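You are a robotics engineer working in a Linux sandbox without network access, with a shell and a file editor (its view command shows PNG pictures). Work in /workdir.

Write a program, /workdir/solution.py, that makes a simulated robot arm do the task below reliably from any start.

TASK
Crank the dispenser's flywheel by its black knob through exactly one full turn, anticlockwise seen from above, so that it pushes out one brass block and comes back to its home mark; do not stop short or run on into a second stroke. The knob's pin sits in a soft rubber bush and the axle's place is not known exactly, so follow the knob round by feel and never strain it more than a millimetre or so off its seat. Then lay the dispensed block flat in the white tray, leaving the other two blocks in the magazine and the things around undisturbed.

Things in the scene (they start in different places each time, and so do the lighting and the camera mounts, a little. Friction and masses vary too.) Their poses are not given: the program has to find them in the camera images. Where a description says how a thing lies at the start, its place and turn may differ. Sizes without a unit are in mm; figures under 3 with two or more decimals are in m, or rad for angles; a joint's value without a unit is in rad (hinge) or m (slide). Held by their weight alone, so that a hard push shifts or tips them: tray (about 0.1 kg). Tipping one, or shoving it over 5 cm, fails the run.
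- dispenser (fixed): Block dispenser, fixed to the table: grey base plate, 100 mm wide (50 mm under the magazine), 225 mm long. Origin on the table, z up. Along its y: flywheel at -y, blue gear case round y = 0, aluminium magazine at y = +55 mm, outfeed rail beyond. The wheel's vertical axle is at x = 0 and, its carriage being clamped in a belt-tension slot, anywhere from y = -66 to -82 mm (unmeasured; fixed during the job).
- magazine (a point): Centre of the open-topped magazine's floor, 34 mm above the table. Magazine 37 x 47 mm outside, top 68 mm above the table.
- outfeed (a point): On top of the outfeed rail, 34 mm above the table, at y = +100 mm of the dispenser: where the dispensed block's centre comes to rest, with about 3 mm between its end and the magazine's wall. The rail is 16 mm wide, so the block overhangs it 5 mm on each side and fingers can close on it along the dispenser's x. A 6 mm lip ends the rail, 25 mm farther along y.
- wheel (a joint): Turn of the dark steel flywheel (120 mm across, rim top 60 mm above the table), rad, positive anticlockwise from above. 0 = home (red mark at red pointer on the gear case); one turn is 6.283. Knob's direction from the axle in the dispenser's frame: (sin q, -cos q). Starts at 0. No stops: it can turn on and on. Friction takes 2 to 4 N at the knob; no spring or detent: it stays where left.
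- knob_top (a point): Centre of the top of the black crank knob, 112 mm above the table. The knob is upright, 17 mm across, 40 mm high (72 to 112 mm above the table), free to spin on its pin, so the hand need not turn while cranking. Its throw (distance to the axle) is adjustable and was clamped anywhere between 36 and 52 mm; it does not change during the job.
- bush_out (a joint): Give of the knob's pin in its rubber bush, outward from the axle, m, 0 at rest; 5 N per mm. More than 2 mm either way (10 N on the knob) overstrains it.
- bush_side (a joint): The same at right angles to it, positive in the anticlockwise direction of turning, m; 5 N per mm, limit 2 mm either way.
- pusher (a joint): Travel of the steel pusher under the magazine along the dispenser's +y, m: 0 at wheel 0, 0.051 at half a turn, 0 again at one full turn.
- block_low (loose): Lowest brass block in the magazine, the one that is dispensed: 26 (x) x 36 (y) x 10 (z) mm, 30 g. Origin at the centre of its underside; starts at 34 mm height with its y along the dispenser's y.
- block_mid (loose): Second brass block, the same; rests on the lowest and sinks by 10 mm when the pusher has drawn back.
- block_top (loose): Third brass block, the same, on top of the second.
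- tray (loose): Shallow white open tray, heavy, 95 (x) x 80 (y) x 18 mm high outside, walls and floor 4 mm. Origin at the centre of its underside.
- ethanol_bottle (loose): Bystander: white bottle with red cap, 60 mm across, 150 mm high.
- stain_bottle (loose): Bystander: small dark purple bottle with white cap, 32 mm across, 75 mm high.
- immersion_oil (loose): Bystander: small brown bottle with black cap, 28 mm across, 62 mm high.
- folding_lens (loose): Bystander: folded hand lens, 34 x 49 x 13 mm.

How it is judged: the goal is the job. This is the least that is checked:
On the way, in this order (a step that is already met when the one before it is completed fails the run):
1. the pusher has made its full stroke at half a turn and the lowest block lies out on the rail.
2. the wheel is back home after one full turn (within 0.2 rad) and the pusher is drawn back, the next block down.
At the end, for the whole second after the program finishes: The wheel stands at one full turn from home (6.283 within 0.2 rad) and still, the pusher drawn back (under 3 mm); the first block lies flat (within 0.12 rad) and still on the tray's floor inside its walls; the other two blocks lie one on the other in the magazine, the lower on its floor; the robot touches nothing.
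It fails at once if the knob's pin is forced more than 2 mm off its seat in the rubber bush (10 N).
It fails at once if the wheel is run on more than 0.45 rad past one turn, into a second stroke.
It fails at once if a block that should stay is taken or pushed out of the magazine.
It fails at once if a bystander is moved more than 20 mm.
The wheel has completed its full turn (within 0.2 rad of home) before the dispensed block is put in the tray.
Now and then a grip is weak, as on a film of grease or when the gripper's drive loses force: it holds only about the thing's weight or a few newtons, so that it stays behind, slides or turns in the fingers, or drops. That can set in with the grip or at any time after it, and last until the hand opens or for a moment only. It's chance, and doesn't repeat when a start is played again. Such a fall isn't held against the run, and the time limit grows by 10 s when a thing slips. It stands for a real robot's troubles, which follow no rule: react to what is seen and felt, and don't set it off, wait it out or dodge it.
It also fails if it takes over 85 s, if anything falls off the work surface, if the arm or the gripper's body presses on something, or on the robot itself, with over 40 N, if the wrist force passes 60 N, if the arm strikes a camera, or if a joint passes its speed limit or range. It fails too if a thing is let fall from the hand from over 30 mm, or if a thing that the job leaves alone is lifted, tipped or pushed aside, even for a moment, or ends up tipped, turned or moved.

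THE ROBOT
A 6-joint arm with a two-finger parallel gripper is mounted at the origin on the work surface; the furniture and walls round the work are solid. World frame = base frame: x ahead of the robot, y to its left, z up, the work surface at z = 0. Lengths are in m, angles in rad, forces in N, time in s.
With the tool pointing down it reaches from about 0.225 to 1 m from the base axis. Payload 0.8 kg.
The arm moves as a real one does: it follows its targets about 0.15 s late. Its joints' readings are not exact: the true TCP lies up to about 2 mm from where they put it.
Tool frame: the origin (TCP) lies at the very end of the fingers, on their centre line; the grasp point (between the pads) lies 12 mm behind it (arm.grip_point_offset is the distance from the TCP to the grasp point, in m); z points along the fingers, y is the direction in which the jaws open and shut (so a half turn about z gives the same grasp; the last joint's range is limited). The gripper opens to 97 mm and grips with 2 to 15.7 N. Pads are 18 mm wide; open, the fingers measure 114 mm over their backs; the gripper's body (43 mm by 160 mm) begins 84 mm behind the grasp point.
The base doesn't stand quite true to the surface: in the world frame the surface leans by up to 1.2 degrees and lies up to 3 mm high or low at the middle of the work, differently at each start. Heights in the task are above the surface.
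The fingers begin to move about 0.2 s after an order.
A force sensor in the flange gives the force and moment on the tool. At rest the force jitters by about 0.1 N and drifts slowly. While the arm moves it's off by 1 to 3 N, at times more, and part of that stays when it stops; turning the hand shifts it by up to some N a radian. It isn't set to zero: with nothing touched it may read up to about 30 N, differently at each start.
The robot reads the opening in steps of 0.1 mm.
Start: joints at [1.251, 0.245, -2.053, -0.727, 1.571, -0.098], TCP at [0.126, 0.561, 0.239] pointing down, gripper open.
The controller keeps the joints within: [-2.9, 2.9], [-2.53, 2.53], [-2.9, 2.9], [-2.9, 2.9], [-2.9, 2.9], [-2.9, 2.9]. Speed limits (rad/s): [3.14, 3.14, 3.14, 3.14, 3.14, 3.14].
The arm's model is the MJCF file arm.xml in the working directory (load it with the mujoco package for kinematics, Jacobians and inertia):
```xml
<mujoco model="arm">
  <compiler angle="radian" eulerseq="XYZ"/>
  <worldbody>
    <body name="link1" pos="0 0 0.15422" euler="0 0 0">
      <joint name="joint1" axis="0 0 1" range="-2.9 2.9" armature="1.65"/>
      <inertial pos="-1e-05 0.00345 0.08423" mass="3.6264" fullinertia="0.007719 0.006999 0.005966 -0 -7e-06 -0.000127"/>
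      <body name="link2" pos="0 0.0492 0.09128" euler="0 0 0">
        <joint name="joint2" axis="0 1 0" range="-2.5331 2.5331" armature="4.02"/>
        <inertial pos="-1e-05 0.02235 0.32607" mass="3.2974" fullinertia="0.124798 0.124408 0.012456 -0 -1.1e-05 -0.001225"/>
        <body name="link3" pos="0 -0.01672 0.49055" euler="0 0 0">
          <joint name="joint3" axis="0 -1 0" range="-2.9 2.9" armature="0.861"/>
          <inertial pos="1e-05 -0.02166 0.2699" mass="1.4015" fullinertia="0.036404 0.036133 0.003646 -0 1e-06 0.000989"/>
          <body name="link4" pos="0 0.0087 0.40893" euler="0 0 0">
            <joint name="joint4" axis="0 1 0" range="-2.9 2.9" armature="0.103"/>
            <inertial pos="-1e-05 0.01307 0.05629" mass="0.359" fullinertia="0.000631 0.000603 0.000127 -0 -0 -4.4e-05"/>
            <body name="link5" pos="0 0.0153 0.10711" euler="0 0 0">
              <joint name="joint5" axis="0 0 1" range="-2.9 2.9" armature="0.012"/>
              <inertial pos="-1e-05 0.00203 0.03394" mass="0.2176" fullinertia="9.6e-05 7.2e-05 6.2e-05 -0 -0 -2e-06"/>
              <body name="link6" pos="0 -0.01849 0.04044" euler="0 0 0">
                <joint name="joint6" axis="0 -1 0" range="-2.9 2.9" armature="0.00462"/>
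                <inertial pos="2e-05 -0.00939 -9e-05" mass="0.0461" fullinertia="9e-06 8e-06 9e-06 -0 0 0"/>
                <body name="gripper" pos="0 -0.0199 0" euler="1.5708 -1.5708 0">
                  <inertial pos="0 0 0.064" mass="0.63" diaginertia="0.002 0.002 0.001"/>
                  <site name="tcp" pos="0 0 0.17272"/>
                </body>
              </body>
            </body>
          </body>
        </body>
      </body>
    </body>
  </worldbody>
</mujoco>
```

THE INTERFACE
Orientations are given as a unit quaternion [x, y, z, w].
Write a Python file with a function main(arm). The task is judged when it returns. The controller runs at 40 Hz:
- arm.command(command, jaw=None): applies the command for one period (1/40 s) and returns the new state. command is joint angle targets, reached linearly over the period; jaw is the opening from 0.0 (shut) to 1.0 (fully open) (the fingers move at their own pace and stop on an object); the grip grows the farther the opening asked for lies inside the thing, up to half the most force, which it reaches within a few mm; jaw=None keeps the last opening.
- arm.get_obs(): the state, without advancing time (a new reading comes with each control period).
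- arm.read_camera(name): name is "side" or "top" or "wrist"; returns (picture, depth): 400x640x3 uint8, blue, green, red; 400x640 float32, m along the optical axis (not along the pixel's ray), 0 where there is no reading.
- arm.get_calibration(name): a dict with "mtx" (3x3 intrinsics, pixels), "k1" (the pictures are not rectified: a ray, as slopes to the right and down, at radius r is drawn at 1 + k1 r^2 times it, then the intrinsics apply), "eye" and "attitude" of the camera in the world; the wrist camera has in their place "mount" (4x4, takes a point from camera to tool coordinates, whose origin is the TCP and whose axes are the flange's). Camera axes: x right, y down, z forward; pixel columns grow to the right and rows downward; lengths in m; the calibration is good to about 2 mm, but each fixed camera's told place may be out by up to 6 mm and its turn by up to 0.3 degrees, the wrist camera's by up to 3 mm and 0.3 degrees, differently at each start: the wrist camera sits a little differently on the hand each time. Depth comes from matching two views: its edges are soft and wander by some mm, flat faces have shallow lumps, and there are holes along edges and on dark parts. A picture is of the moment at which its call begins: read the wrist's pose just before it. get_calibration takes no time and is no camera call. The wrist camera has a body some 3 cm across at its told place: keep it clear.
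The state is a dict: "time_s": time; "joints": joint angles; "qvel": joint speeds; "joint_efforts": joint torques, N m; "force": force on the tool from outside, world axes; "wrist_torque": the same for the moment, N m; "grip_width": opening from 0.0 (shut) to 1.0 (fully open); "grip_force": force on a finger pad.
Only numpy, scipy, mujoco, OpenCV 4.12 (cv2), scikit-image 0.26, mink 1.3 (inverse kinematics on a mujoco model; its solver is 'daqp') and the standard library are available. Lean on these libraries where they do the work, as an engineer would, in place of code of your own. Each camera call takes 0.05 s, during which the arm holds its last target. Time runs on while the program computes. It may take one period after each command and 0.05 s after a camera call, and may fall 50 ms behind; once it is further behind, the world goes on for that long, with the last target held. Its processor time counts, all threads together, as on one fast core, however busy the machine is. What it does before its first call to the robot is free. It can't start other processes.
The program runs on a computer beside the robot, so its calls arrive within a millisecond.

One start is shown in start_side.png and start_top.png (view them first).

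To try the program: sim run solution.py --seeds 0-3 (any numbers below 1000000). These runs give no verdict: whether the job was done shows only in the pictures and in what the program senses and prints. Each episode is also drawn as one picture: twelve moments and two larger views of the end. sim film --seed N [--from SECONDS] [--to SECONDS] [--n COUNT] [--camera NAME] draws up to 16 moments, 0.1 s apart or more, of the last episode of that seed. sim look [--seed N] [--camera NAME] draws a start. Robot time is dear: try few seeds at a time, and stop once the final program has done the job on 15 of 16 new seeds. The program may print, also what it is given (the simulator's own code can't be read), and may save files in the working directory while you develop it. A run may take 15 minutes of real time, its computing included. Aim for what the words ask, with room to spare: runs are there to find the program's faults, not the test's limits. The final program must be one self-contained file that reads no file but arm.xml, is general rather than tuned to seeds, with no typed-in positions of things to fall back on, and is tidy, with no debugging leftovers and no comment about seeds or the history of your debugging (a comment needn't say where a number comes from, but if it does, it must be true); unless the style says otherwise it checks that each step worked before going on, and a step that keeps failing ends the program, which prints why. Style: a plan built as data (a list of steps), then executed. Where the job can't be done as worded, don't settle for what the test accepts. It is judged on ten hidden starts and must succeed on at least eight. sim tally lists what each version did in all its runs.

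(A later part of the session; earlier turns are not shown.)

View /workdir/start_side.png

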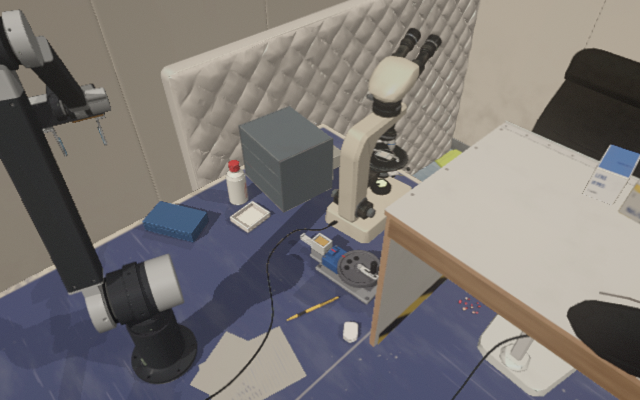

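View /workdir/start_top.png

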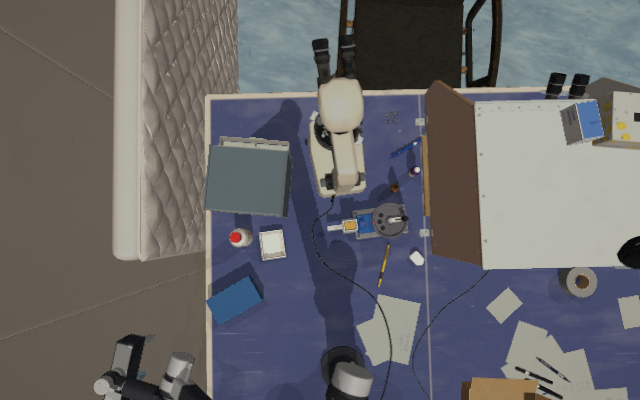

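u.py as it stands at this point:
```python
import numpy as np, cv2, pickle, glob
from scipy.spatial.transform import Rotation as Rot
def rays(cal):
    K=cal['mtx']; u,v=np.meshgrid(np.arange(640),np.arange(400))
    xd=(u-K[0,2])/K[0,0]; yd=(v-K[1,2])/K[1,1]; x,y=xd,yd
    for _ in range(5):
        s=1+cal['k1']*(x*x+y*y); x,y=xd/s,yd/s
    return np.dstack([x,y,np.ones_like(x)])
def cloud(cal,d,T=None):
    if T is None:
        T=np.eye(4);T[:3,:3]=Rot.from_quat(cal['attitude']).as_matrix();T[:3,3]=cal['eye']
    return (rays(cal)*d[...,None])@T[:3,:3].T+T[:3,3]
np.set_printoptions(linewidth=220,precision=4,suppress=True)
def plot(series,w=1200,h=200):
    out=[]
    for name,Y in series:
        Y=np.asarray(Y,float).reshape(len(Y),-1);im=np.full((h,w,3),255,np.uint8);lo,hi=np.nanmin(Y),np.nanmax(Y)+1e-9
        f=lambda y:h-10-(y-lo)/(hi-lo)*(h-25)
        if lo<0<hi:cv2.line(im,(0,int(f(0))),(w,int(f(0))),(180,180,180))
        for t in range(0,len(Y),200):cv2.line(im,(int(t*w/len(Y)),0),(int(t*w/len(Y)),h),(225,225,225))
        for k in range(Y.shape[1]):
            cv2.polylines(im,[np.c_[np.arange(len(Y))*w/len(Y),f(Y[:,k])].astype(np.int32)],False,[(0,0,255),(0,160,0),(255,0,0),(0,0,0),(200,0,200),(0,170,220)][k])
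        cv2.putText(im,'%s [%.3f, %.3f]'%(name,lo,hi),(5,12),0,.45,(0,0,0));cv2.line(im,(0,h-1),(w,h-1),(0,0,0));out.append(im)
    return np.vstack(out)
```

```bash
cd /workdir; cat > solution.py <<'E'
"""Crank the dispenser through one turn, then lay the dispensed block in the tray.

The job is the list PLAN at the end of the file. Everything is planned in the table's
frame (z = 0 on the measured surface). A hand pose is the vector (x, y, z, yaw, lean,
pitch): yaw points to the wrist camera's side of the hand, lean tilts the jaw axis and
pitch tilts about it. Units are m, rad, N and s.
"""
from collections import Counter
from typing import Callable, NamedTuple, Optional

import cv2
import mink
import mujoco
import numpy as np
from scipy.optimize import least_squares
from scipy.spatial.transform import Rotation

DT = 1 / 40
TURN = 2 * np.pi

# The things.
WHEEL_RADIUS, WHEEL_TOP = 0.060, 0.060
KNOB_RADIUS, KNOB_TOP = 0.0085, 0.112
THROW_RANGE = (0.036, 0.052)
AXLE_TO_ORIGIN = 0.074          # middle of the belt-tension slot
MAGAZINE_Y, OUTFEED_Y, RAIL_TOP = 0.055, 0.100, 0.034
BLOCK_WIDTH, BLOCK_LENGTH, BLOCK_HEIGHT = 0.026, 0.036, 0.010
TRAY_SIZE, TRAY_TOP, TRAY_WALL = np.array([0.095, 0.080]), 0.018, 0.004

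# The robot.
JAW_SPAN, FINGER_THICKNESS, PAD_WIDTH = 0.097, 0.0085, 0.018
FLANGE_TO_TCP = 0.1727
JOINT6_LIMIT = 2.7
# Each joint's dry friction divided by its servo's stiffness, and the servos' integral
# rate, fitted to joint efforts recorded in free motion (joint 5 is taken to be like 6).
FRICTION_ANGLE = np.array([3.9, 5.0, 4.9, 2.1, 2.0, 2.0]) * 1e-3
INTEGRAL_RATE = 4.0

# How the work is done.
SURVEY_HEIGHT = 0.24
CLEARANCE = 0.018               # wanted between the hand and the furniture
BUMP_FORCE = 15.0
KNOB_HOVER, KNOB_GRIP = KNOB_TOP + 0.020, KNOB_TOP - 0.024
KNOB_OPENING = 0.032
CRANK_SPEED = 0.015
GIVE = 0.0005                   # m/s that the hand yields per N
SLIP_LIMIT = 0.0025
HOME_TOLERANCE = 0.07


class StepFailed(Exception):
    """A step did not have its effect; the message says why."""


def require(condition, reason):
    if not condition:
        raise StepFailed(reason)


# ---------------------------------------------------------------------------- geometry

def unit(angle):
    return np.array([np.cos(angle), np.sin(angle)])


def bearing(vector):
    return np.arctan2(vector[1], vector[0])


def wrap(angle):
    return (angle + np.pi) % TURN - np.pi


def pose_at(xy, z, yaw, lean=0.0, pitch=0.0):
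    return np.array([xy[0], xy[1], z, yaw, lean, pitch])


def at_height(pose, z):
    return pose_at(pose[:2], z, *pose[3:])


POINT_DOWN = Rotation.from_euler("x", np.pi)


def attitude(poses):
    return (Rotation.from_euler("ZXY", poses[..., 3:]) * POINT_DOWN).as_matrix()


def frame(rotation, origin):
    matrix = np.eye(4)
    matrix[:3, :3], matrix[:3, 3] = rotation, origin
    return matrix


def transform(matrix, points):
    return points @ matrix[:3, :3].T + matrix[:3, 3]


def along(xy, origin, angle):
    """Coordinates of points in a plane frame whose first axis has the given bearing."""
    return (xy - origin) @ np.array([unit(angle), unit(angle + np.pi / 2)]).T


def bezier(controls, s):
    s = np.asarray(s)[..., None]
    a, b, c, d = controls
    return (1 - s) ** 3 * a + 3 * s * (1 - s) * ((1 - s) * b + s * c) + s ** 3 * d


def curve(start, goal, detour=np.zeros(6)):
    """Control points of a straight move, bowed out by the detour."""
    third = (goal - start) / 3
    return start, start + third + detour, goal - third + detour, goal


# ------------------------------------------------------------------------------ vision

class Camera:
    def __init__(self, calibration):
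        self.matrix = np.asarray(calibration["mtx"], float)
        self.distortion = np.array([calibration["k1"], 0, 0, 0], float)
        pixels = np.dstack(np.meshgrid(np.arange(640), np.arange(400))).astype(np.float32)
        slopes = cv2.undistortPoints(pixels.reshape(-1, 1, 2), self.matrix, self.distortion)
        self.rays = np.dstack([slopes.reshape(400, 640, 2), np.ones((400, 640), np.float32)])

    def project(self, points):
        slopes = points[..., :2] / np.maximum(points[..., 2:], 1e-3)
        squared = np.minimum((slopes ** 2).sum(-1, keepdims=True), 4.0)
        pixels = slopes * (1 + self.distortion[0] * squared) * self.matrix[0, 0]
        return (pixels + self.matrix[:2, 2]).astype(np.float32)


class Patch(NamedTuple):
    """A picture redrawn as a plan: each cell's place, colour and measured height."""
    xy: np.ndarray
    colour: np.ndarray
    height: np.ndarray


class View:
    """A colour and depth picture with the camera's pose; points are NaN without depth."""

    def __init__(self, camera, pose, picture, depth):
        self.camera, self.pose, self.picture, self.depth = camera, pose, picture, depth
        reading = np.where(depth > 0, depth, np.float32("nan"))
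        self.points = cv2.transform(camera.rays * reading[..., None], pose[:3])

    def seen_from(self, other_frame):
        return View(self.camera, np.linalg.inv(other_frame) @ self.pose, self.picture, self.depth)

    def solid(self):
        """Mask of the readings that do not float between a near and a far surface."""
        depth, square = cv2.medianBlur(self.depth, 3), np.ones((3, 3), np.uint8)
        spread = cv2.morphologyEx(depth, cv2.MORPH_GRADIENT, square)
        return (self.depth > 0) & (spread < 0.05 * depth) & (abs(depth - self.depth) < 0.02 * depth)

    def sample(self, image, xy, z, interpolation=cv2.INTER_LINEAR):
        """The image's values at a grid of places on the level z."""
        places = np.dstack([xy, np.full(xy.shape[:2], z)])
        pixels = self.camera.project(transform(np.linalg.inv(self.pose), places))
        return cv2.remap(image, pixels, None, interpolation)

    def patch(self, centre, half_size, cell, z):
        steps = np.arange(-round(half_size / cell), round(half_size / cell) + 1) * cell
        xy = np.dstack(np.meshgrid(steps, steps)) + centre
        height = np.ascontiguousarray(self.points[..., 2])
        return Patch(xy, self.sample(self.picture, xy, z),
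                     self.sample(height, xy, z, cv2.INTER_NEAREST))

    def survey_patch(self, cell, z):
        """A plan of the area in front of the robot."""
        return self.patch(np.array([0.5, 0.0]), 0.5, cell, z)


def fit_plane(points, tolerances):
    """Slopes and offset of z over x and y, with outliers dropped at each tolerance in turn."""
    design = np.c_[points[:, :2], np.ones(len(points))].astype(float)
    plane = np.array([0, 0, np.median(points[:, 2])])
    for tolerance in tolerances:
        inliers = abs(design @ plane - points[:, 2]) < tolerance
        plane = np.linalg.lstsq(design[inliers], points[inliers, 2], rcond=None)[0]
    return plane


def find_table(view, tolerance):
    points = view.points[::4, ::4].reshape(-1, 3)
    points = points[abs(points[:, 2]) < 0.03]
    require(len(points) > 1000, "the table is not in view")
    a, b, c = fit_plane(points, tolerance * np.array([8, 4, 2, 1.5, 1, 1]))
    return frame(Rotation.align_vectors([[-a, -b, 1]], [[0, 0, 1]])[0].as_matrix(), [0, 0, c])


def has_hue(colour, low, high, saturation):
    h, s, v = cv2.split(cv2.cvtColor(colour, cv2.COLOR_BGR2HSV))
    return ((h.astype(int) - low) % 180 <= high - low) & (s > saturation) & (v > 40)


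def is_brass(colour):
    return has_hue(colour, 11, 40, 95)


def outline_match(image, distance, cell, inner, outer):
    """Mean of the image just inside an outline less its mean just outside, at every place.

    distance(xy) is the signed distance to the outline; inner and outer are the bands' widths.
    """
    steps = np.arange(-round(0.09 / cell), round(0.09 / cell) + 1) * cell
    gap = distance(np.dstack(np.meshgrid(steps, steps)))
    inside, outside = (gap <= 0) & (gap > -inner), (gap > 0) & (gap < outer)
    kernel = inside / inside.sum() - outside / outside.sum()
    return cv2.filter2D(image.astype(np.float32), -1, kernel.astype(np.float32))


def peak(patch, score):
    index = np.unravel_index(np.argmax(score), score.shape)
    return patch.xy[index], score[index]


def find_wheel(patch, cell):
    """The rough centre of the flywheel and the bearing from it to the blue gear case."""
    level = abs(patch.height - WHEEL_TOP) < 0.010
    score = outline_match(level, lambda xy: np.linalg.norm(xy, axis=-1) - WHEEL_RADIUS,
                          cell, WHEEL_RADIUS, 0.015)
    centre, quality = peak(patch, score)
    require(quality > 0.5, "the flywheel is not to be seen")
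    case = (has_hue(patch.colour, 95, 118, 130) & (patch.height > 0.03)
            & (np.linalg.norm(patch.xy - centre, axis=-1) < 0.11))
    require(case.sum() * cell ** 2 > 5e-4, "there is no gear case beside the flywheel")
    return centre, bearing(patch.xy[case].mean(0) - centre)


def find_tray(patch, cell, yaws):
    """Centre and long side's bearing of the pale, low, rimmed rectangle of the tray's size."""
    blue, green, red = cv2.split(patch.colour.astype(np.float32))
    pale = (np.minimum(red, green) > 0.8 * blue) & (blue > 0.6 * np.maximum(red, green)) & (green > 50)
    height = np.nan_to_num(patch.height)
    evidence = (pale & (height < 0.03)) * (0.5 + np.clip(height / TRAY_TOP, 0, 1))
    found = []
    for yaw in yaws:
        score = outline_match(evidence, lambda xy: (abs(along(xy, 0, yaw)) - TRAY_SIZE / 2).max(-1),
                              cell, 0.010, 0.010)
        found.append((*peak(patch, score), yaw))
    centre, quality, yaw = max(found, key=lambda match: match[1])
    require(quality > 0.5, "the tray is not to be seen")
    return centre, yaw


def refine_circle(view, centre, radius, z, angles):
    """The centre that best fits the colour edge of a circle on the level z."""
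    radii = radius + np.linspace(-0.003, 0.003, 31)
    spokes = unit(angles).T
    image = np.log(view.picture.astype(np.float32) + 20)
    profiles = view.sample(image, centre + spokes[:, None] * radii[:, None], z)
    contrast = np.linalg.norm(np.gradient(cv2.GaussianBlur(profiles, (7, 1), 0), axis=1), axis=2)
    edge = centre + spokes * radii[contrast.argmax(1), None]
    fit = least_squares(lambda c: np.linalg.norm(edge - c, axis=1) - radius, centre,
                        loss="cauchy", f_scale=0.0004, x_scale=0.001, gtol=1e-14)
    require(np.median(abs(fit.fun)) < 0.001, "a round edge does not fit the picture")
    return fit.x


def find_pointer(view, axle):
    """Bearing from the axle to the red pointer on the gear case."""
    patch = view.patch(axle, 0.1, 0.0008, WHEEL_TOP - 0.004)
    distance = np.linalg.norm(patch.xy - axle, axis=-1)
    red = (has_hue(patch.colour, -8, 6, 130) & (abs(patch.height - 0.055) < 0.012)
           & (distance > WHEEL_RADIUS + 0.003) & (distance < 0.1))
    require(red.sum() > 15, "the red pointer is not to be seen")
    return bearing(np.median(patch.xy[red], axis=0) - axle)


def find_knob(view, axle):
    """Centre of the knob's top. It is black, so a gap in the depth counts towards it."""
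    cell = 0.0005
    patch = view.patch(axle, THROW_RANGE[1] + 0.02, cell, KNOB_TOP)
    grey = patch.colour.max(-1)
    top = (abs(patch.height - KNOB_TOP) < 0.008) + 0.7 * (np.isnan(patch.height) & (grey < 45))
    score = outline_match(top, lambda xy: np.linalg.norm(xy, axis=-1) - KNOB_RADIUS,
                          cell, KNOB_RADIUS, 0.002)
    throw = np.linalg.norm(patch.xy - axle, axis=-1)
    centre, quality = peak(patch, score * (abs(throw - np.mean(THROW_RANGE)) < 0.013))
    require(quality > 0.3, "the knob is not to be seen")
    far_side = bearing(centre - view.pose[:2, 3]) + np.linspace(-1.7, 1.7, 40)
    return refine_circle(view, centre, KNOB_RADIUS, KNOB_TOP - 0.001, far_side)


class Block(NamedTuple):
    """A block's upper face: centre, height, long side's bearing, (long, short) size, tilt."""
    xy: np.ndarray
    top: float
    yaw: float
    size: np.ndarray
    tilt: float

    @property
    def on_edge(self):
        return self.size[1] < (BLOCK_WIDTH + BLOCK_HEIGHT) / 2


def find_blocks(view):
    """The upper faces of all the brass blocks in view."""
    brass = is_brass(view.picture) & (np.nan_to_num(view.points[..., 2]) < 0.075)
    brass = cv2.morphologyEx(brass.astype(np.uint8), cv2.MORPH_OPEN, np.ones((3, 3), np.uint8))
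    count, labels, stats, _ = cv2.connectedComponentsWithStats(brass)
    solid = view.solid()
    blocks = []
    for label in range(1, count):
        if stats[label, cv2.CC_STAT_AREA] < 120:
            continue
        blob = labels == label
        points = view.points[blob & solid]
        if len(points) < 80:
            continue
        plane = fit_plane(points[points[:, 2] > np.percentile(points[:, 2], 30)], [0.01, 0.003, 0.0015])
        normal = np.array([-plane[0], -plane[1], 1])
        # Colour edges are sharper than depth edges, so cast the face's pixels on its plane.
        face = blob & ~(view.points @ normal - plane[2] < -0.003)
        rays, eye = view.camera.rays[face] @ view.pose[:3, :3].T, view.pose[:3, 3]
        points = eye + rays * ((plane[2] - eye @ normal) / (rays @ normal))[:, None]
        centre, size, degrees = cv2.minAreaRect(np.float32(points[:, :2] * 1000))
        centre, size = np.array(centre) / 1000, np.array(size) / 1000
        yaw = np.radians(degrees) + (np.pi / 2 if size[1] > size[0] else 0)
        size = np.sort(size)[::-1]
        if 0.021 < size[0] < 0.043 and 0.008 < size[1] < 0.033:
            blocks.append(Block(centre, plane[:2] @ centre + plane[2], yaw, size,
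                                np.arctan(np.hypot(*plane[:2]))))
    return blocks


# --------------------------------------------------------------------------- clearance

def slab(x, y, z):
    """Points that cover a rectangle across the tool's axis."""
    xs, ys = (np.linspace(low, high, int((high - low) / 0.011) + 2) for low, high in (x, y))
    return np.array([(a, b, z) for a in xs for b in ys])


HAND_BODY = np.vstack([
    slab((-0.022, 0.022), (-0.080, 0.080), -0.095),     # the gripper's body, below
    slab((-0.022, 0.022), (-0.080, 0.080), -0.150),     # and above
    slab((0.022, 0.100), (-0.020, 0.020), -0.135),      # the camera on its bracket
])


def fingers(opening):
    inner, outer = opening / 2, opening / 2 + FINGER_THICKNESS
    pad = (-PAD_WIDTH / 2, PAD_WIDTH / 2)
    return np.vstack([slab(pad, (inner, outer), 0), slab(pad, (-outer, -inner), 0)])


class Obstacles:
    """A height map of what has been seen, with sideways distances to it level by level."""
    CELL, CORNER, SHAPE = 0.003, np.array([-0.05, -0.5]), (300, 400)
    LEVEL, LEVELS = 0.008, 60

    def __init__(self):
        self.height = np.zeros(self.SHAPE, np.float32)
        self.distance = {}

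    def cells(self, xy):
        index = np.round((xy - self.CORNER) / self.CELL).astype(int)
        return tuple(np.moveaxis(np.clip(index, 0, np.array(self.SHAPE) - 1), -1, 0))

    def add(self, points):
        np.maximum.at(self.height, self.cells(points[:, :2]), points[:, 2])
        self.distance.clear()

    def clearance(self, poses, part):
        """Least sideways distance, over the poses, from a part to anything as high as it is."""
        poses = np.atleast_2d(poses)
        points = part @ attitude(poses).transpose(0, 2, 1) + poses[:, None, :3]
        levels = np.clip((points[..., 2] / self.LEVEL).astype(int) - 1, 0, self.LEVELS)
        least = np.inf
        for level in np.unique(levels):
            if level not in self.distance:
                free = (self.height <= level * self.LEVEL).astype(np.uint8)
                self.distance[level] = cv2.distanceTransform(free, cv2.DIST_L2, 5) * self.CELL
            least = min(least, self.distance[level][self.cells(points[levels == level, :2])].min())
        return least


# ------------------------------------------------------------------------------- robot

class Robot:
    def __init__(self, arm):
        model = mujoco.MjModel.from_xml_path("arm.xml")
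        self.target, self.measured = mink.Configuration(model), mink.Configuration(model)
        self.reach = mink.FrameTask("tcp", "site", position_cost=1.0, orientation_cost=0.5)
        self.arm = arm
        self.cameras = {name: Camera(arm.get_calibration(name)) for name in ("top", "wrist")}
        self.mount = np.array(arm.get_calibration("wrist")["mount"], float)
        self.state = arm.get_obs()
        self.target.update(self.state["joints"])
        self.opening = JAW_SPAN
        self.drag, self.drag_taken_up = np.zeros(6), np.zeros(6)
        self.zero = self.wrench()
        self.set_table(np.eye(4))

    def set_table(self, table):
        self.table = table
        tool = self.tool(self.target)
        angles = (Rotation.from_matrix(tool[:3, :3]) * POINT_DOWN.inv()).as_euler("ZXY")
        self.pose = np.r_[tool[:3, 3], angles]

    def tool(self, configuration):
        tool = configuration.get_transform_frame_to_world("tcp", "site").as_matrix()
        return np.linalg.inv(self.table) @ tool

    def true_tool(self):
        self.measured.update(self.arm.get_obs()["joints"])
        return self.tool(self.measured)

    @property
    def width(self):
        return self.state["grip_width"] * JAW_SPAN

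    def command(self, pose):
        """One period towards the pose.

        A joint that reverses would stick until its servo had wound up against the friction,
        leaving the hand 2 mm off its path. A fading offset supplies that torque at once.
        """
        before = self.target.q.copy()
        self.reach.set_target(mink.SE3.from_matrix(self.table @ frame(attitude(pose), pose[:3])))
        for _ in range(2):
            self.target.integrate_inplace(mink.solve_ik(self.target, [self.reach], DT, "daqp", 1e-9), DT)
        self.drag = np.clip(self.drag + (self.target.q - before) / 1e-4, -1, 1)
        offset = 0.9 * FRICTION_ANGLE * self.drag - self.drag_taken_up
        self.drag_taken_up += offset * INTEGRAL_RATE * DT
        self.pose = pose.copy()
        self.state = self.arm.command(self.target.q + offset, self.opening / JAW_SPAN)

    def wrench(self):
        return np.r_[self.state["force"], self.state["wrist_torque"]]

    def hold(self, seconds):
        """Stand still; returns the mean wrench."""
        readings = []
        for _ in range(round(seconds / DT)):
            self.command(self.pose)
            readings.append(self.wrench())
        return np.mean(readings, axis=0)

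    def tare(self):
        self.hold(0.3)
        self.zero = self.hold(0.3)

    def tip_force(self):
        """Force on the pads of the upright hand. Sideways, the moment is the quieter reading."""
        wrench, lever = self.wrench() - self.zero, FLANGE_TO_TCP - self.arm.grip_point_offset
        from_moment = np.array([-wrench[4], wrench[3]]) / lever
        return np.r_[0.5 * (from_moment + wrench[:2]), wrench[2]]

    def set_jaws(self, opening):
        self.opening = opening
        self.hold(0.3)
        for _ in range(60):
            before = self.width
            self.hold(2 * DT)
            if abs(self.width - before) < 0.0003:
                break

    def follow(self, controls, speed, watch=None):
        """Move smoothly along a curve at a mean speed, stopping at a bump."""
        steps = np.diff(bezier(controls, np.linspace(0, 1, 20)), axis=0)
        length, turn = np.linalg.norm(steps[:, :3], axis=1).sum(), abs(steps[:, 3:]).sum(0).max()
        count = int(max(length / speed, turn / 1.0, 2.2 * np.sqrt(length), 0.3) / DT)
        start_force, trail = self.state["force"], []
        for t in np.arange(1, count + 1) / count:
            trail.append(self.pose)
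            self.command(bezier(controls, t ** 3 * (10 - 15 * t + 6 * t * t)))
            if np.linalg.norm(self.state["force"] - start_force) > BUMP_FORCE:
                for pose in trail[:-20:-1]:
                    self.command(pose)
                raise StepFailed("the hand bumped into something")
            if watch:
                watch()

    def move(self, goal, speed=0.1, watch=None):
        self.follow(curve(self.pose, goal), speed, watch)

    def lower_until_touch(self, lowest):
        """Creep down until something resists; says whether it did."""
        self.tare()
        pressing = 0.0
        while self.pose[2] > lowest:
            self.command(at_height(self.pose, self.pose[2] - 0.006 * DT))
            pressing += 0.5 * (self.tip_force()[2] - pressing)
            if pressing > 2.5:
                self.command(at_height(self.pose, self.true_tool()[2, 3] + 0.0003))
                return True
        return False

    def look_from_top(self):
        calibration = self.arm.get_calibration("top")
        pose = frame(Rotation.from_quat(calibration["attitude"]).as_matrix(), calibration["eye"])
        return View(self.cameras["top"], pose, *self.arm.read_camera("top"))

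    def look(self):
        self.hold(0.4)
        pose = self.true_tool() @ self.mount
        return View(self.cameras["wrist"], pose, *self.arm.read_camera("wrist"))

    def look_in_hand(self):
        """The wrist camera's points in the tool's frame."""
        view = View(self.cameras["wrist"], self.mount, *self.arm.read_camera("wrist"))
        return view.points.reshape(-1, 3).T

    def centre_camera(self):
        """Correct the camera's sideways place so that it sees the open pads symmetrically."""
        x, y, z = self.look_in_hand()
        faces = (abs(x) < 0.004) & (abs(z + 0.03) < 0.015) & (abs(abs(y) - self.width / 2) < 0.006)
        sides = [y[faces & (y * sign > 0)] for sign in (-1, 1)]
        require(min(map(len, sides)) > 30, "the wrist camera does not see the pads")
        self.mount[1, 3] -= np.mean([np.median(side) for side in sides])

    def links(self):
        """Points along the arm and the hand, in the world."""
        data = self.target.data
        joints = np.vstack([np.zeros(3), data.xpos[1:], data.site_xpos])
        return np.linspace(joints[:-1], joints[1:], 8).reshape(-1, 3)


# --------------------------------------------------------------------------------- job

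class Job:
    """The steps of the plan, and what they find out."""

    def __init__(self, robot):
        self.robot = robot
        self.obstacles = None       # what the hand keeps clear of
        self.tray = self.tray_yaw = None
        self.axle = self.home = None    # home: bearing from the axle to the pointer
        self.knob = self.crank_yaw = None
        self.turned = 0.0
        self.stack_top = None
        self.block = self.block_near = None
        self.grip_width = None

    # Getting about.

    def travel(self, goal, speed=0.25, watch=None):
        """Go to a pose by the least detour, towards the base or upwards, that is clear."""
        start = self.robot.pose
        tips = np.vstack([fingers(self.robot.width), slab((-0.018, 0.018), (-0.01, 0.01), 0)])

        def room(poses):
            return min(self.obstacles.clearance(poses, HAND_BODY), self.obstacles.clearance(poses, tips))

        wanted = min(CLEARANCE, room([start, goal]) - 0.003)
        inward = -unit(bearing(start[:2] + goal[:2]))
        options = []
        for rise in (0, 0.05, 0.1, 0.2):
            for pull in (0, 0.03, 0.06, 0.12):
                controls = curve(start, goal, pose_at(pull * inward, rise, 0))
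                options.append((room(bezier(controls, np.linspace(0, 1, 40))), controls))
                if options[-1][0] >= max(wanted, 0.003):
                    return self.robot.follow(controls, speed, watch)
        best, controls = max(options, key=lambda option: option[0])
        require(best > 0.002, "there is no clear way for the hand")
        return self.robot.follow(controls, speed, watch)

    def roomiest(self, options, poses_of, limit=lambda option: np.inf):
        """The first option that leaves the hand's body its clearance, or else the nearest to that."""
        room = [min(self.obstacles.clearance(poses_of(option), HAND_BODY), limit(option), CLEARANCE)
                for option in options]
        require(max(room, default=0) > 0.002, "there is no room for the hand")
        return options[int(np.argmax(room))]

    def yaws_near(self, xy, preferred, offsets):
        """Yaws that the last joint can reach at a place, the nearest to the preferred first."""
        ahead = bearing(xy) - 0.12
        turns = wrap(preferred + np.asarray(offsets) - ahead)
        return sorted(ahead + turns[abs(turns) < JOINT6_LIMIT], key=lambda yaw: abs(yaw - preferred))

    def look_and_map(self):
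        view = self.robot.look()
        self.map(view)
        return view

    def map(self, view):
        points = view.points[view.solid() & (view.points[..., 2] > RAIL_TOP + 0.016)]
        x, y, z = transform(np.linalg.inv(self.robot.true_tool()), points).T
        points = points[(abs(x) > 0.028) | (abs(y) > 0.09) | (z > 0.015)]
        # What is this tall may go on upwards out of the picture.
        points[points[:, 2] > 0.17, 2] += 0.2 * (points[points[:, 2] > 0.17, 2] > 0.22)
        self.obstacles.add(points)

    def dispenser_point(self, y):
        return self.axle + (AXLE_TO_ORIGIN + y) * unit(self.home)

    def in_magazine(self, block):
        return np.linalg.norm(block.xy - self.dispenser_point(MAGAZINE_Y)) < 0.02 and block.top > 0.04

    # Finding things.

    def survey(self):
        view = self.robot.look_from_top()
        view = view.seen_from(find_table(view, 0.004))
        self.axle, self.home = find_wheel(view.survey_patch(0.003, WHEEL_TOP), 0.003)
        self.tray, self.tray_yaw = find_tray(view.survey_patch(0.004, TRAY_TOP), 0.004,
                                             np.radians(np.arange(0, 180, 10)))
        points = view.points[view.solid() & (view.points[..., 2] > 0.05)]
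        points = points[cKDTree(self.robot.links()).query(points, distance_upper_bound=0.17)[0] > 0.17]
        self.obstacles = Obstacles()
        self.obstacles.add(points)

    def measure_tray(self):
        robot = self.robot
        spot = self.tray - 0.04 * unit(bearing(self.tray))
        self.travel(pose_at(spot, SURVEY_HEIGHT, self.yaws_near(spot, self.home, [0, np.pi])[0]), 0.3)
        robot.centre_camera()
        view = robot.look()
        table = find_table(view, 0.0015)
        robot.set_table(robot.table @ table)
        self.tray_view = view.seen_from(table)
        self.tray, self.tray_yaw = find_tray(self.tray_view.patch(self.tray, 0.1, 0.0015, TRAY_TOP), 0.0015,
                                             self.tray_yaw + np.radians(np.arange(-12, 13, 2)))
        self.near_obstacles = Obstacles()
        far, self.obstacles = self.obstacles, self.near_obstacles
        self.map(self.tray_view)
        self.obstacles = far

    def measure_dispenser(self):
        def spot(yaw):
            return pose_at(self.axle + 0.01 * unit(self.home), KNOB_HOVER + 0.04, yaw)

        self.travel(spot(self.roomiest(self.yaws_near(self.axle, self.home, np.arange(-6, 7) * 0.07), spot)), 0.3)
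        self.obstacles = self.near_obstacles
        view = self.look_and_map()
        rough, _ = find_wheel(view.patch(self.axle, 0.12, 0.001, WHEEL_TOP), 0.001)
        self.axle = refine_circle(view, rough, WHEEL_RADIUS, WHEEL_TOP, np.linspace(0, TURN, 120))
        self.home = find_pointer(view, self.axle)
        self.knob = find_knob(view, self.axle)
        stack = [block for block in find_blocks(view) if self.in_magazine(block)]
        require(stack, "there are no blocks in the magazine")
        self.stack_top = stack[0].top
        circle = self.axle + np.linalg.norm(self.knob - self.axle) * unit(np.linspace(0, TURN, 36)).T
        self.crank_yaw = self.roomiest(
            self.yaws_near(self.axle, self.home, np.arange(-12, 13) * 0.035),
            lambda yaw: [pose_at(xy, KNOB_GRIP, yaw) for xy in circle])

    # Cranking.

    def read_wheel(self):
        """From above the knob, see where it is and so how far the wheel has turned."""
        robot = self.robot
        if robot.pose[2] < KNOB_HOVER - 0.001:
            robot.set_jaws(KNOB_OPENING)
            robot.opening = 0.05
            robot.move(at_height(robot.pose, KNOB_HOVER))
        else:
            robot.opening = 0.05
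            robot.move(pose_at(self.knob, KNOB_HOVER, self.crank_yaw))
        self.knob = find_knob(robot.look(), self.axle)
        self.turned += wrap(bearing(self.axle - self.knob) - self.home - self.turned)

    def grip_knob(self):
        """Close on the knob slowly, yielding so that it centres the hand."""
        robot = self.robot
        self.read_wheel()
        robot.opening = KNOB_OPENING
        robot.move(pose_at(self.knob, KNOB_HOVER - 0.005, self.crank_yaw))
        robot.move(at_height(robot.pose, KNOB_GRIP))
        robot.opening = 2 * KNOB_RADIUS + 0.005
        robot.tare()
        for _ in range(round(2.2 / DT)):
            robot.opening = max(robot.opening - (0.005 if robot.opening > 0.015 else 0.02) * DT, 0.006)
            robot.command(robot.pose + pose_at(GIVE * DT * robot.tip_force()[:2], 0, 0))
        require(abs(robot.width - 2 * KNOB_RADIUS) < 0.003 and robot.state["grip_force"] > 1,
                "the fingers did not close on the knob")

    def knob_in_hand(self):
        """Where the knob's near side lies across the pads, or None if the depth has a gap there."""
        x, y, z = self.robot.look_in_hand()
        side = (abs(y) < 0.004) & (abs(z + 0.008) < 0.010) & (abs(x) < 0.025)
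        return np.median(x[side]) if side.sum() > 20 else None

    def turn_crank(self):
        """Lead the knob round the seen circle, letting the radius and height yield to its push."""
        robot = self.robot
        seat, width = self.knob_in_hand(), robot.width
        spoke = self.knob - self.axle
        radius, z = np.linalg.norm(spoke), robot.pose[2]
        centre, zero_bearing = robot.pose[:2] - spoke, bearing(spoke) - self.turned
        goal = TURN + 0.012         # the bush's give leaves the wheel a little behind the knob
        sense = np.sign(goal - self.turned)
        speed, force, ticks = 0.0, np.zeros(3), 0
        while (left := sense * (goal - self.turned) * radius) > 0:
            outward = unit(zero_bearing + self.turned)
            force += 0.5 * (robot.tip_force() - force)
            radial, against = along(force[:2], 0, bearing(outward)) * [1, -sense]
            require(max(abs(radial), against) < 7.5, "the knob resists too much")
            ease = np.clip(min((4.0 - abs(radial)) / 2.5, (7.0 - against) / 2), 0.05, 1)
            speed = min(speed + 0.015 * DT, CRANK_SPEED * ease, np.sqrt(0.03 * left) + 0.001)
            self.turned += sense * speed * DT / radius
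            radius += GIVE * radial * DT
            z += 0.3 * GIVE * (force[2] - np.clip(force[2], -1.5, 1.5)) * DT
            robot.command(pose_at(centre + radius * unit(zero_bearing + self.turned), z, self.crank_yaw))
            require(abs(robot.width - width) < 0.0015, "the grip on the knob gave way")
            ticks += 1
            if ticks % 12 == 0 and (place := self.knob_in_hand()) is not None:
                seat = place if seat is None else seat
                require(abs(place - seat) < SLIP_LIMIT, "the knob slid in the fingers")
        robot.hold(0.3)

    def check_home(self):
        self.read_wheel()
        require(abs(self.turned - TURN) < HOME_TOLERANCE, f"the wheel stands at {self.turned:.2f} rad")

    # The block.

    def check_outfeed(self):
        robot = self.robot
        robot.opening = 0.06
        self.block_near = self.dispenser_point(OUTFEED_Y)
        self.travel(self.viewpoint(self.block_near, RAIL_TOP + 0.075))
        blocks = find_blocks(self.look_and_map())
        stack = [block for block in blocks if self.in_magazine(block)]
        require(stack and abs(self.stack_top - stack[0].top - BLOCK_HEIGHT) < 0.004,
                "the stack in the magazine has not sunk by one block")

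    def viewpoint(self, xy, z):
        """A pose near a place from which the wrist camera sees it."""
        inward = -unit(bearing(xy))
        yaws = self.yaws_near(xy, self.robot.pose[3], np.arange(-4, 5) * 0.35)
        tips = fingers(self.robot.opening)
        return self.roomiest([pose_at(xy + pull * inward, z + rise, yaw) for rise in (0, 0.04, 0.1)
                              for yaw in yaws for pull in (0, 0.02, 0.04)],
                             lambda pose: pose, lambda pose: self.obstacles.clearance(pose, tips))

    def spot_block(self):
        self.view = self.look_and_map()
        loose = [block for block in find_blocks(self.view) if not self.in_magazine(block)]
        return min(loose, key=lambda block: np.linalg.norm(block.xy - self.block_near), default=None)

    def find_block(self):
        """See the loose block from close by, searching from higher up if it has fallen."""
        robot = self.robot
        if robot.pose[2] < 0.07:
            robot.set_jaws(max(robot.opening, robot.width + 0.005))
            robot.move(at_height(robot.pose, 0.08))
        robot.opening = max(robot.opening, 0.06)
        block = self.spot_block()
        for shift in ((0, 0), (0, -0.08), (0, 0.08), (-0.08, 0)):
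            if block is not None:
                break
            robot.opening = JAW_SPAN
            self.travel(self.viewpoint(self.block_near + shift, 0.16))
            block = self.spot_block()
        require(block is not None, "the dispensed block is not to be seen")
        self.block_near = block.xy
        if np.linalg.norm(block.xy - robot.pose[:2]) > 0.05 or robot.pose[2] - block.top > 0.1:
            self.travel(self.viewpoint(block.xy, block.top + 0.07))
            block = self.spot_block()
            require(block is not None, "the block was lost from view")
        self.block, self.block_near = block, block.xy

    def choose_grasp(self):
        """A pose and opening that fit the fingers beside the block, leaning away from tall things."""
        block = self.block
        tip = block.top - BLOCK_HEIGHT + 0.001
        points = self.view.points[self.view.solid()]
        points = points[(np.linalg.norm(points[:, :2] - block.xy, axis=1) < 0.06)
                        & (points[:, 2] > max(tip, 0) + 0.003) & (points[:, 2] < self.robot.pose[2] - 0.02)]
        points = points[(abs(along(points[:, :2], block.xy, block.yaw)) > block.size / 2 + 0.003).any(1)]
        neighbours = cKDTree(points[:, :2])
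        sides = [(0, block.size[1]), (np.pi / 2, block.size[0])][int(block.on_edge):]
        options = [(pose_at(block.xy, tip, yaw, lean), width + play)
                   for play in (0.014, 0.007) for turn, width in sides
                   for lean in (0, -0.06, 0.06, -0.12, 0.12, -0.18, 0.18)
                   for yaw in sorted(self.yaws_near(block.xy, block.yaw + turn, [0, np.pi]),
                                     key=lambda yaw: abs(yaw - self.robot.pose[3]))[:1 + (tip < 0.02)]]

        def finger_room(option):
            pose, opening = option
            tips = fingers(opening) @ attitude(pose).T + pose[:3]
            return 4 * neighbours.query(tips[:, :2])[0].min()

        return self.roomiest(options, lambda option: [option[0], at_height(option[0], tip + 0.04)], finger_room)

    def check_grip(self):
        require(abs(self.robot.width - self.grip_width) < 0.005, "the block slipped from the fingers")
        self.block_near = self.robot.pose[:2]

    def pick_block(self):
        robot = self.robot
        grasp, robot.opening = self.choose_grasp()
        self.travel(at_height(grasp, max(self.block.top + 0.035, 0.06)), 0.15)
        if grasp[2] > RAIL_TOP - 0.005:
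            robot.move(grasp, 0.06)
            robot.hold(0.15)
        else:
            robot.move(at_height(grasp, grasp[2] + 0.005), 0.06)
            if robot.lower_until_touch(grasp[2] - 0.001):
                robot.move(at_height(grasp, robot.pose[2] + 0.001))
        robot.set_jaws(0.0)
        self.grip_width = robot.width
        require(BLOCK_WIDTH - 0.003 < robot.width < BLOCK_LENGTH + 0.004, "the fingers missed the block")
        robot.move(at_height(grasp, max(grasp[2] + 0.025, 0.05)), 0.06, self.check_grip)
        robot.hold(0.2)
        self.check_grip()

    def carry_block(self):
        """Bring the block low over the tray, turned so that the hand fits there."""
        robot = self.robot
        # A block picked up on its edge is set down so steeply that it falls flat.
        pitch = 0.65 if self.block.on_edge else 0.0
        tips = fingers(self.grip_width + 0.006)

        def wall_room(yaw):
            corners = along(tips @ attitude(pose_at(self.tray, 0, yaw)).T[:, :2], 0, self.tray_yaw)
            return 2 * (TRAY_SIZE / 2 - TRAY_WALL - abs(corners)).min()

        yaw = self.roomiest(self.yaws_near(self.tray, robot.pose[3], np.arange(-20, 21) * 0.15),
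                            lambda yaw: [pose_at(self.tray, z, yaw, 0, pitch) for z in (TRAY_WALL, 0.05)],
                            wall_room)
        self.travel(pose_at(self.tray, 0.05, yaw, 0, pitch), 0.15, self.check_grip)

    def lay_block(self):
        robot = self.robot
        start = TRAY_WALL + (0.035 if self.block.on_edge else 0.008)
        robot.move(at_height(robot.pose, start), 0.05, self.check_grip)
        require(robot.lower_until_touch(TRAY_WALL - 0.006), "the tray's floor was not felt")
        robot.set_jaws(self.grip_width + 0.006)
        robot.move(at_height(robot.pose, 0.075), 0.08)

    def block_is_laid(self):
        block = self.block
        inside = (abs(along(block.xy, self.tray, self.tray_yaw)) < TRAY_SIZE / 2 - TRAY_WALL - 0.009).all()
        return inside and block.tilt < 0.08 and abs(block.top - TRAY_WALL - BLOCK_HEIGHT) < 0.003

    def check_tray(self):
        self.find_block()
        require(self.block_is_laid(), "the block does not lie flat in the tray")


class Step(NamedTuple):
    """An action that checks its own effect, and where the plan resumes if it fails."""
    name: str
    action: Callable
    resume_at: Optional[str] = None     # by default the step itself
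    tries: int = 3
    skip_if: Optional[Callable] = None


PLAN = [
    Step("survey the bench", Job.survey),
    Step("measure the tray", Job.measure_tray),
    Step("measure the dispenser", Job.measure_dispenser),
    Step("grip the knob", Job.grip_knob),
    Step("turn the crank", Job.turn_crank, resume_at="grip the knob", tries=5),
    Step("check that the wheel is home", Job.check_home, resume_at="grip the knob"),
    Step("check that a block came out", Job.check_outfeed),
    Step("find the block", Job.find_block),
    Step("pick up the block", Job.pick_block, resume_at="find the block", tries=4, skip_if=Job.block_is_laid),
    Step("carry the block", Job.carry_block, resume_at="find the block", skip_if=Job.block_is_laid),
    Step("lay the block down", Job.lay_block, resume_at="find the block", skip_if=Job.block_is_laid),
    Step("check the tray", Job.check_tray, resume_at="find the block"),
]


def execute(plan, job):
    names, failures, index = [step.name for step in plan], Counter(), 0
    while index < len(plan):
        step = plan[index]
        try:
            if not (step.skip_if and step.skip_if(job)):
                step.action(job)
                print(f"{job.robot.state['time_s']:5.1f} s  done: {step.name}")
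            index += 1
        except StepFailed as reason:
            failures[step.name] += 1
            print(f"{job.robot.state['time_s']:5.1f} s  could not {step.name}: {reason}")
            if failures[step.name] >= step.tries:
                print(f"Giving up after {step.tries} tries to {step.name}.")
                return
            index = names.index(step.resume_at or step.name)
    print("The wheel is home and the block lies in the tray.")


def main(arm):
    cv2.setNumThreads(1)
    execute(PLAN, Job(Robot(arm)))
E
sed -i 's/^from scipy.spatial.transform import Rotation/from scipy.spatial import cKDTree\n&/' solution.py
cat > off.py <<'E'
from u import *
import solution as S,time
for f in sorted(glob.glob('d/w_*')):
    D=pickle.load(open(f,'rb'));c=D['top_cal'];t0=time.process_time()
    top=S.Camera(c);w=S.Camera(D['wrist_cal'])
    v=S.View(top,S.frame(Rot.from_quat(c['attitude']).as_matrix(),c['eye']),*D['top']);v=v.seen_from(S.find_table(v,.004))
    ax,h=S.find_wheel(v.survey_patch(.003,.06),.003);tr,ty=S.find_tray(v.survey_patch(.004,.018),.004,np.radians(np.arange(0,180,10)))
    print('top',ax,h,tr,ty,time.process_time()-t0)
    M=D['wrist_cal']['mount'];T,im,d,o=D['views'][0];v=S.View(w,T@M,im,d);tab=S.find_table(v,.0015);v=v.seen_from(tab)
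    print('tray',S.find_tray(v.patch(tr,.1,.0015,.018),.0015,ty+np.radians(np.arange(-12,13,2))))
    for T,im,d,o in D['views'][1:]:
        v=S.View(w,T@M,im,d).seen_from(tab);t0=time.process_time()
        try:
            r,_=S.find_wheel(v.patch(ax,.12,.001,.06),.001);a=S.refine_circle(v,r,.06,.06,np.linspace(0,6.283,120));print(r,a,end=' ')
            print(round(S.find_pointer(v,a),3),end=' ');k=S.find_knob(v,a);print(k,np.linalg.norm(k-a).round(4),S.bearing(a-k).round(3),end=' ')
        except S.StepFailed as e:print(e,end='')
        print([np.r_[b.xy,b.top,b.yaw,b.size,b.tilt] for b in S.find_blocks(v)],round(time.process_time()-t0,2))
E
python off.py
```

```text
top [ 0.473 -0.189] 1.4102433372613576 [0.44  0.164] 0.17453292519943295 0.1874427569999999
tray (array([0.4355, 0.1625]), np.float64(0.10471975511965977))
[ 0.467 -0.188] [ 0.4673 -0.1885] 1.37 [ 0.4605 -0.2233] 0.0355 1.377 [array([ 0.4911, -0.0633,  0.0645,  1.3981,  0.0356,  0.0269,  0.0036]), array([ 0.6487, -0.1407,  0.0469,  1.1447,  0.0232,  0.0177,  0.2186])] 0.08
[ 0.468 -0.189] [ 0.4678 -0.1898] 1.377 [ 0.461  -0.2238] 0.0347 1.375 [array([ 0.4911, -0.0695,  0.065 ,  2.9709,  0.0257,  0.0254,  0.0044]), array([ 0.6487, -0.1419,  0.0475,  1.3001,  0.0246,  0.0175,  0.2071])] 0.08
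[ 0.467 -0.187] [ 0.4684 -0.1889] 1.37 [ 0.4612 -0.2241] 0.0359 1.369 [array([ 0.4921, -0.0632,  0.0645,  1.3803,  0.0362,  0.0264,  0.0027]), array([ 0.2821, -0.1362,  0.006 ,  2.959 ,  0.0296,  0.0085,  0.1603]), array([ 0.6513, -0.1407,  0.0474,  0.1099,  0.0227,  0.0215,  0.2915]), array([ 0.5204, -0.2991,  0.0176,  1.6573,  0.0308,  0.0266,  0.0798])] 0.07
[ 0.468 -0.189] [ 0.4677 -0.1898] 1.378 [ 0.4611 -0.2237] 0.0346 1.377 [array([ 0.4899, -0.0744,  0.0649,  2.9558,  0.0254,  0.0153,  0.0049]), array([ 0.6475, -0.1426,  0.0469,  1.3516,  0.0239,  0.0195,  0.226 ])] 0.08
[ 0.468 -0.189] [ 0.4678 -0.1899] 1.383 [ 0.461  -0.2238] 0.0347 1.374 [array([ 0.4899, -0.0751,  0.0649,  3.0157,  0.0264,  0.0153,  0.0004]), array([ 0.6489, -0.1427,  0.0469,  1.4782,  0.0254,  0.0187,  0.201 ])] 0.07
top [ 0.419 -0.159] 1.4142895783658798 [0.432 0.264] 2.9670597283903604 0.1656938830000001
tray (array([0.429 , 0.2595]), np.float64(2.9670597283903604))
[ 0.412 -0.161] [ 0.4127 -0.1619] 1.414 [ 0.4061 -0.2018] 0.0404 1.406 [array([ 0.4323, -0.038 ,  0.0648,  1.3809,  0.0366,  0.0254,  0.0088]), array([ 0.6628, -0.1682,  0.0474,  0.9398,  0.0233,  0.015 ,  0.2032])] 0.06
[ 0.412 -0.162] [ 0.4126 -0.1623] 1.415 [ 0.4065 -0.2022] 0.0404 1.418 [array([ 0.6618, -0.1674,  0.0475,  0.813 ,  0.0221,  0.0145,  0.2874])] 0.07
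[ 0.413 -0.159] [ 0.4138 -0.1589] 1.416 [ 0.4059 -0.2021] 0.044 1.389 [array([ 0.4327, -0.0376,  0.0648,  1.4071,  0.0368,  0.0251,  0.0023]), array([ 0.3336, -0.1495,  0.0074,  2.8981,  0.0284,  0.0083,  0.0167]), array([ 0.6638, -0.1671,  0.0466,  0.4851,  0.0222,  0.0187,  0.3583]), array([ 0.5193, -0.3005,  0.0176,  1.6121,  0.0294,  0.0233,  0.0827])] 0.07
[ 0.413 -0.162] [ 0.4127 -0.1624] 1.417 [ 0.4065 -0.2023] 0.0404 1.417 [array([ 0.6626, -0.1691,  0.0479,  1.154 ,  0.0234,  0.0175,  0.2217])] 0.07
[ 0.412 -0.162] [ 0.4126 -0.1625] 1.417 [ 0.4065 -0.2022] 0.0402 1.419 [array([ 0.6623, -0.1696,  0.0479,  1.1539,  0.0235,  0.0174,  0.1461])] 0.06
top [ 0.524 -0.18 ] 1.7618860602690942 [0.376 0.256] 0.5235987755982988 0.15821576299999984
tray (array([0.376, 0.247]), np.float64(0.45378560551852565))
[ 0.523 -0.188] [ 0.5237 -0.1897] 1.745 the knob is not to be seen[array([ 0.4998, -0.0609,  0.0644,  1.7501,  0.0349,  0.0266,  0.0032])] 0.07
[ 0.524 -0.189] [ 0.5238 -0.1892] 1.745 the knob is not to be seen[array([ 0.5011, -0.0688,  0.0649,  0.1626,  0.0266,  0.0226,  0.0073])] 0.07
[ 0.524 -0.187] [ 0.5248 -0.1895] 1.748 the knob is not to be seen[array([ 0.5003, -0.0613,  0.0647,  1.7532,  0.0366,  0.0267,  0.002 ])] 0.06
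[ 0.524 -0.189] [ 0.5239 -0.1893] 1.745 [ 0.5319 -0.2355] 0.0469 1.742 [array([ 0.5021, -0.0753,  0.065 ,  0.0152,  0.0272,  0.0117,  0.0057]), array([ 0.4546, -0.3142,  0.0613,  3.1396,  0.0361,  0.0126,  0.9321])] 0.07
[ 0.524 -0.189] [ 0.524  -0.1892] 1.746 [ 0.5321 -0.2357] 0.0472 1.743 [array([ 0.5018, -0.0754,  0.065 ,  0.0177,  0.0272,  0.0117,  0.0107]), array([ 0.4545, -0.3152,  0.0659,  3.0996,  0.0343,  0.0101,  0.756 ])] 0.07
```

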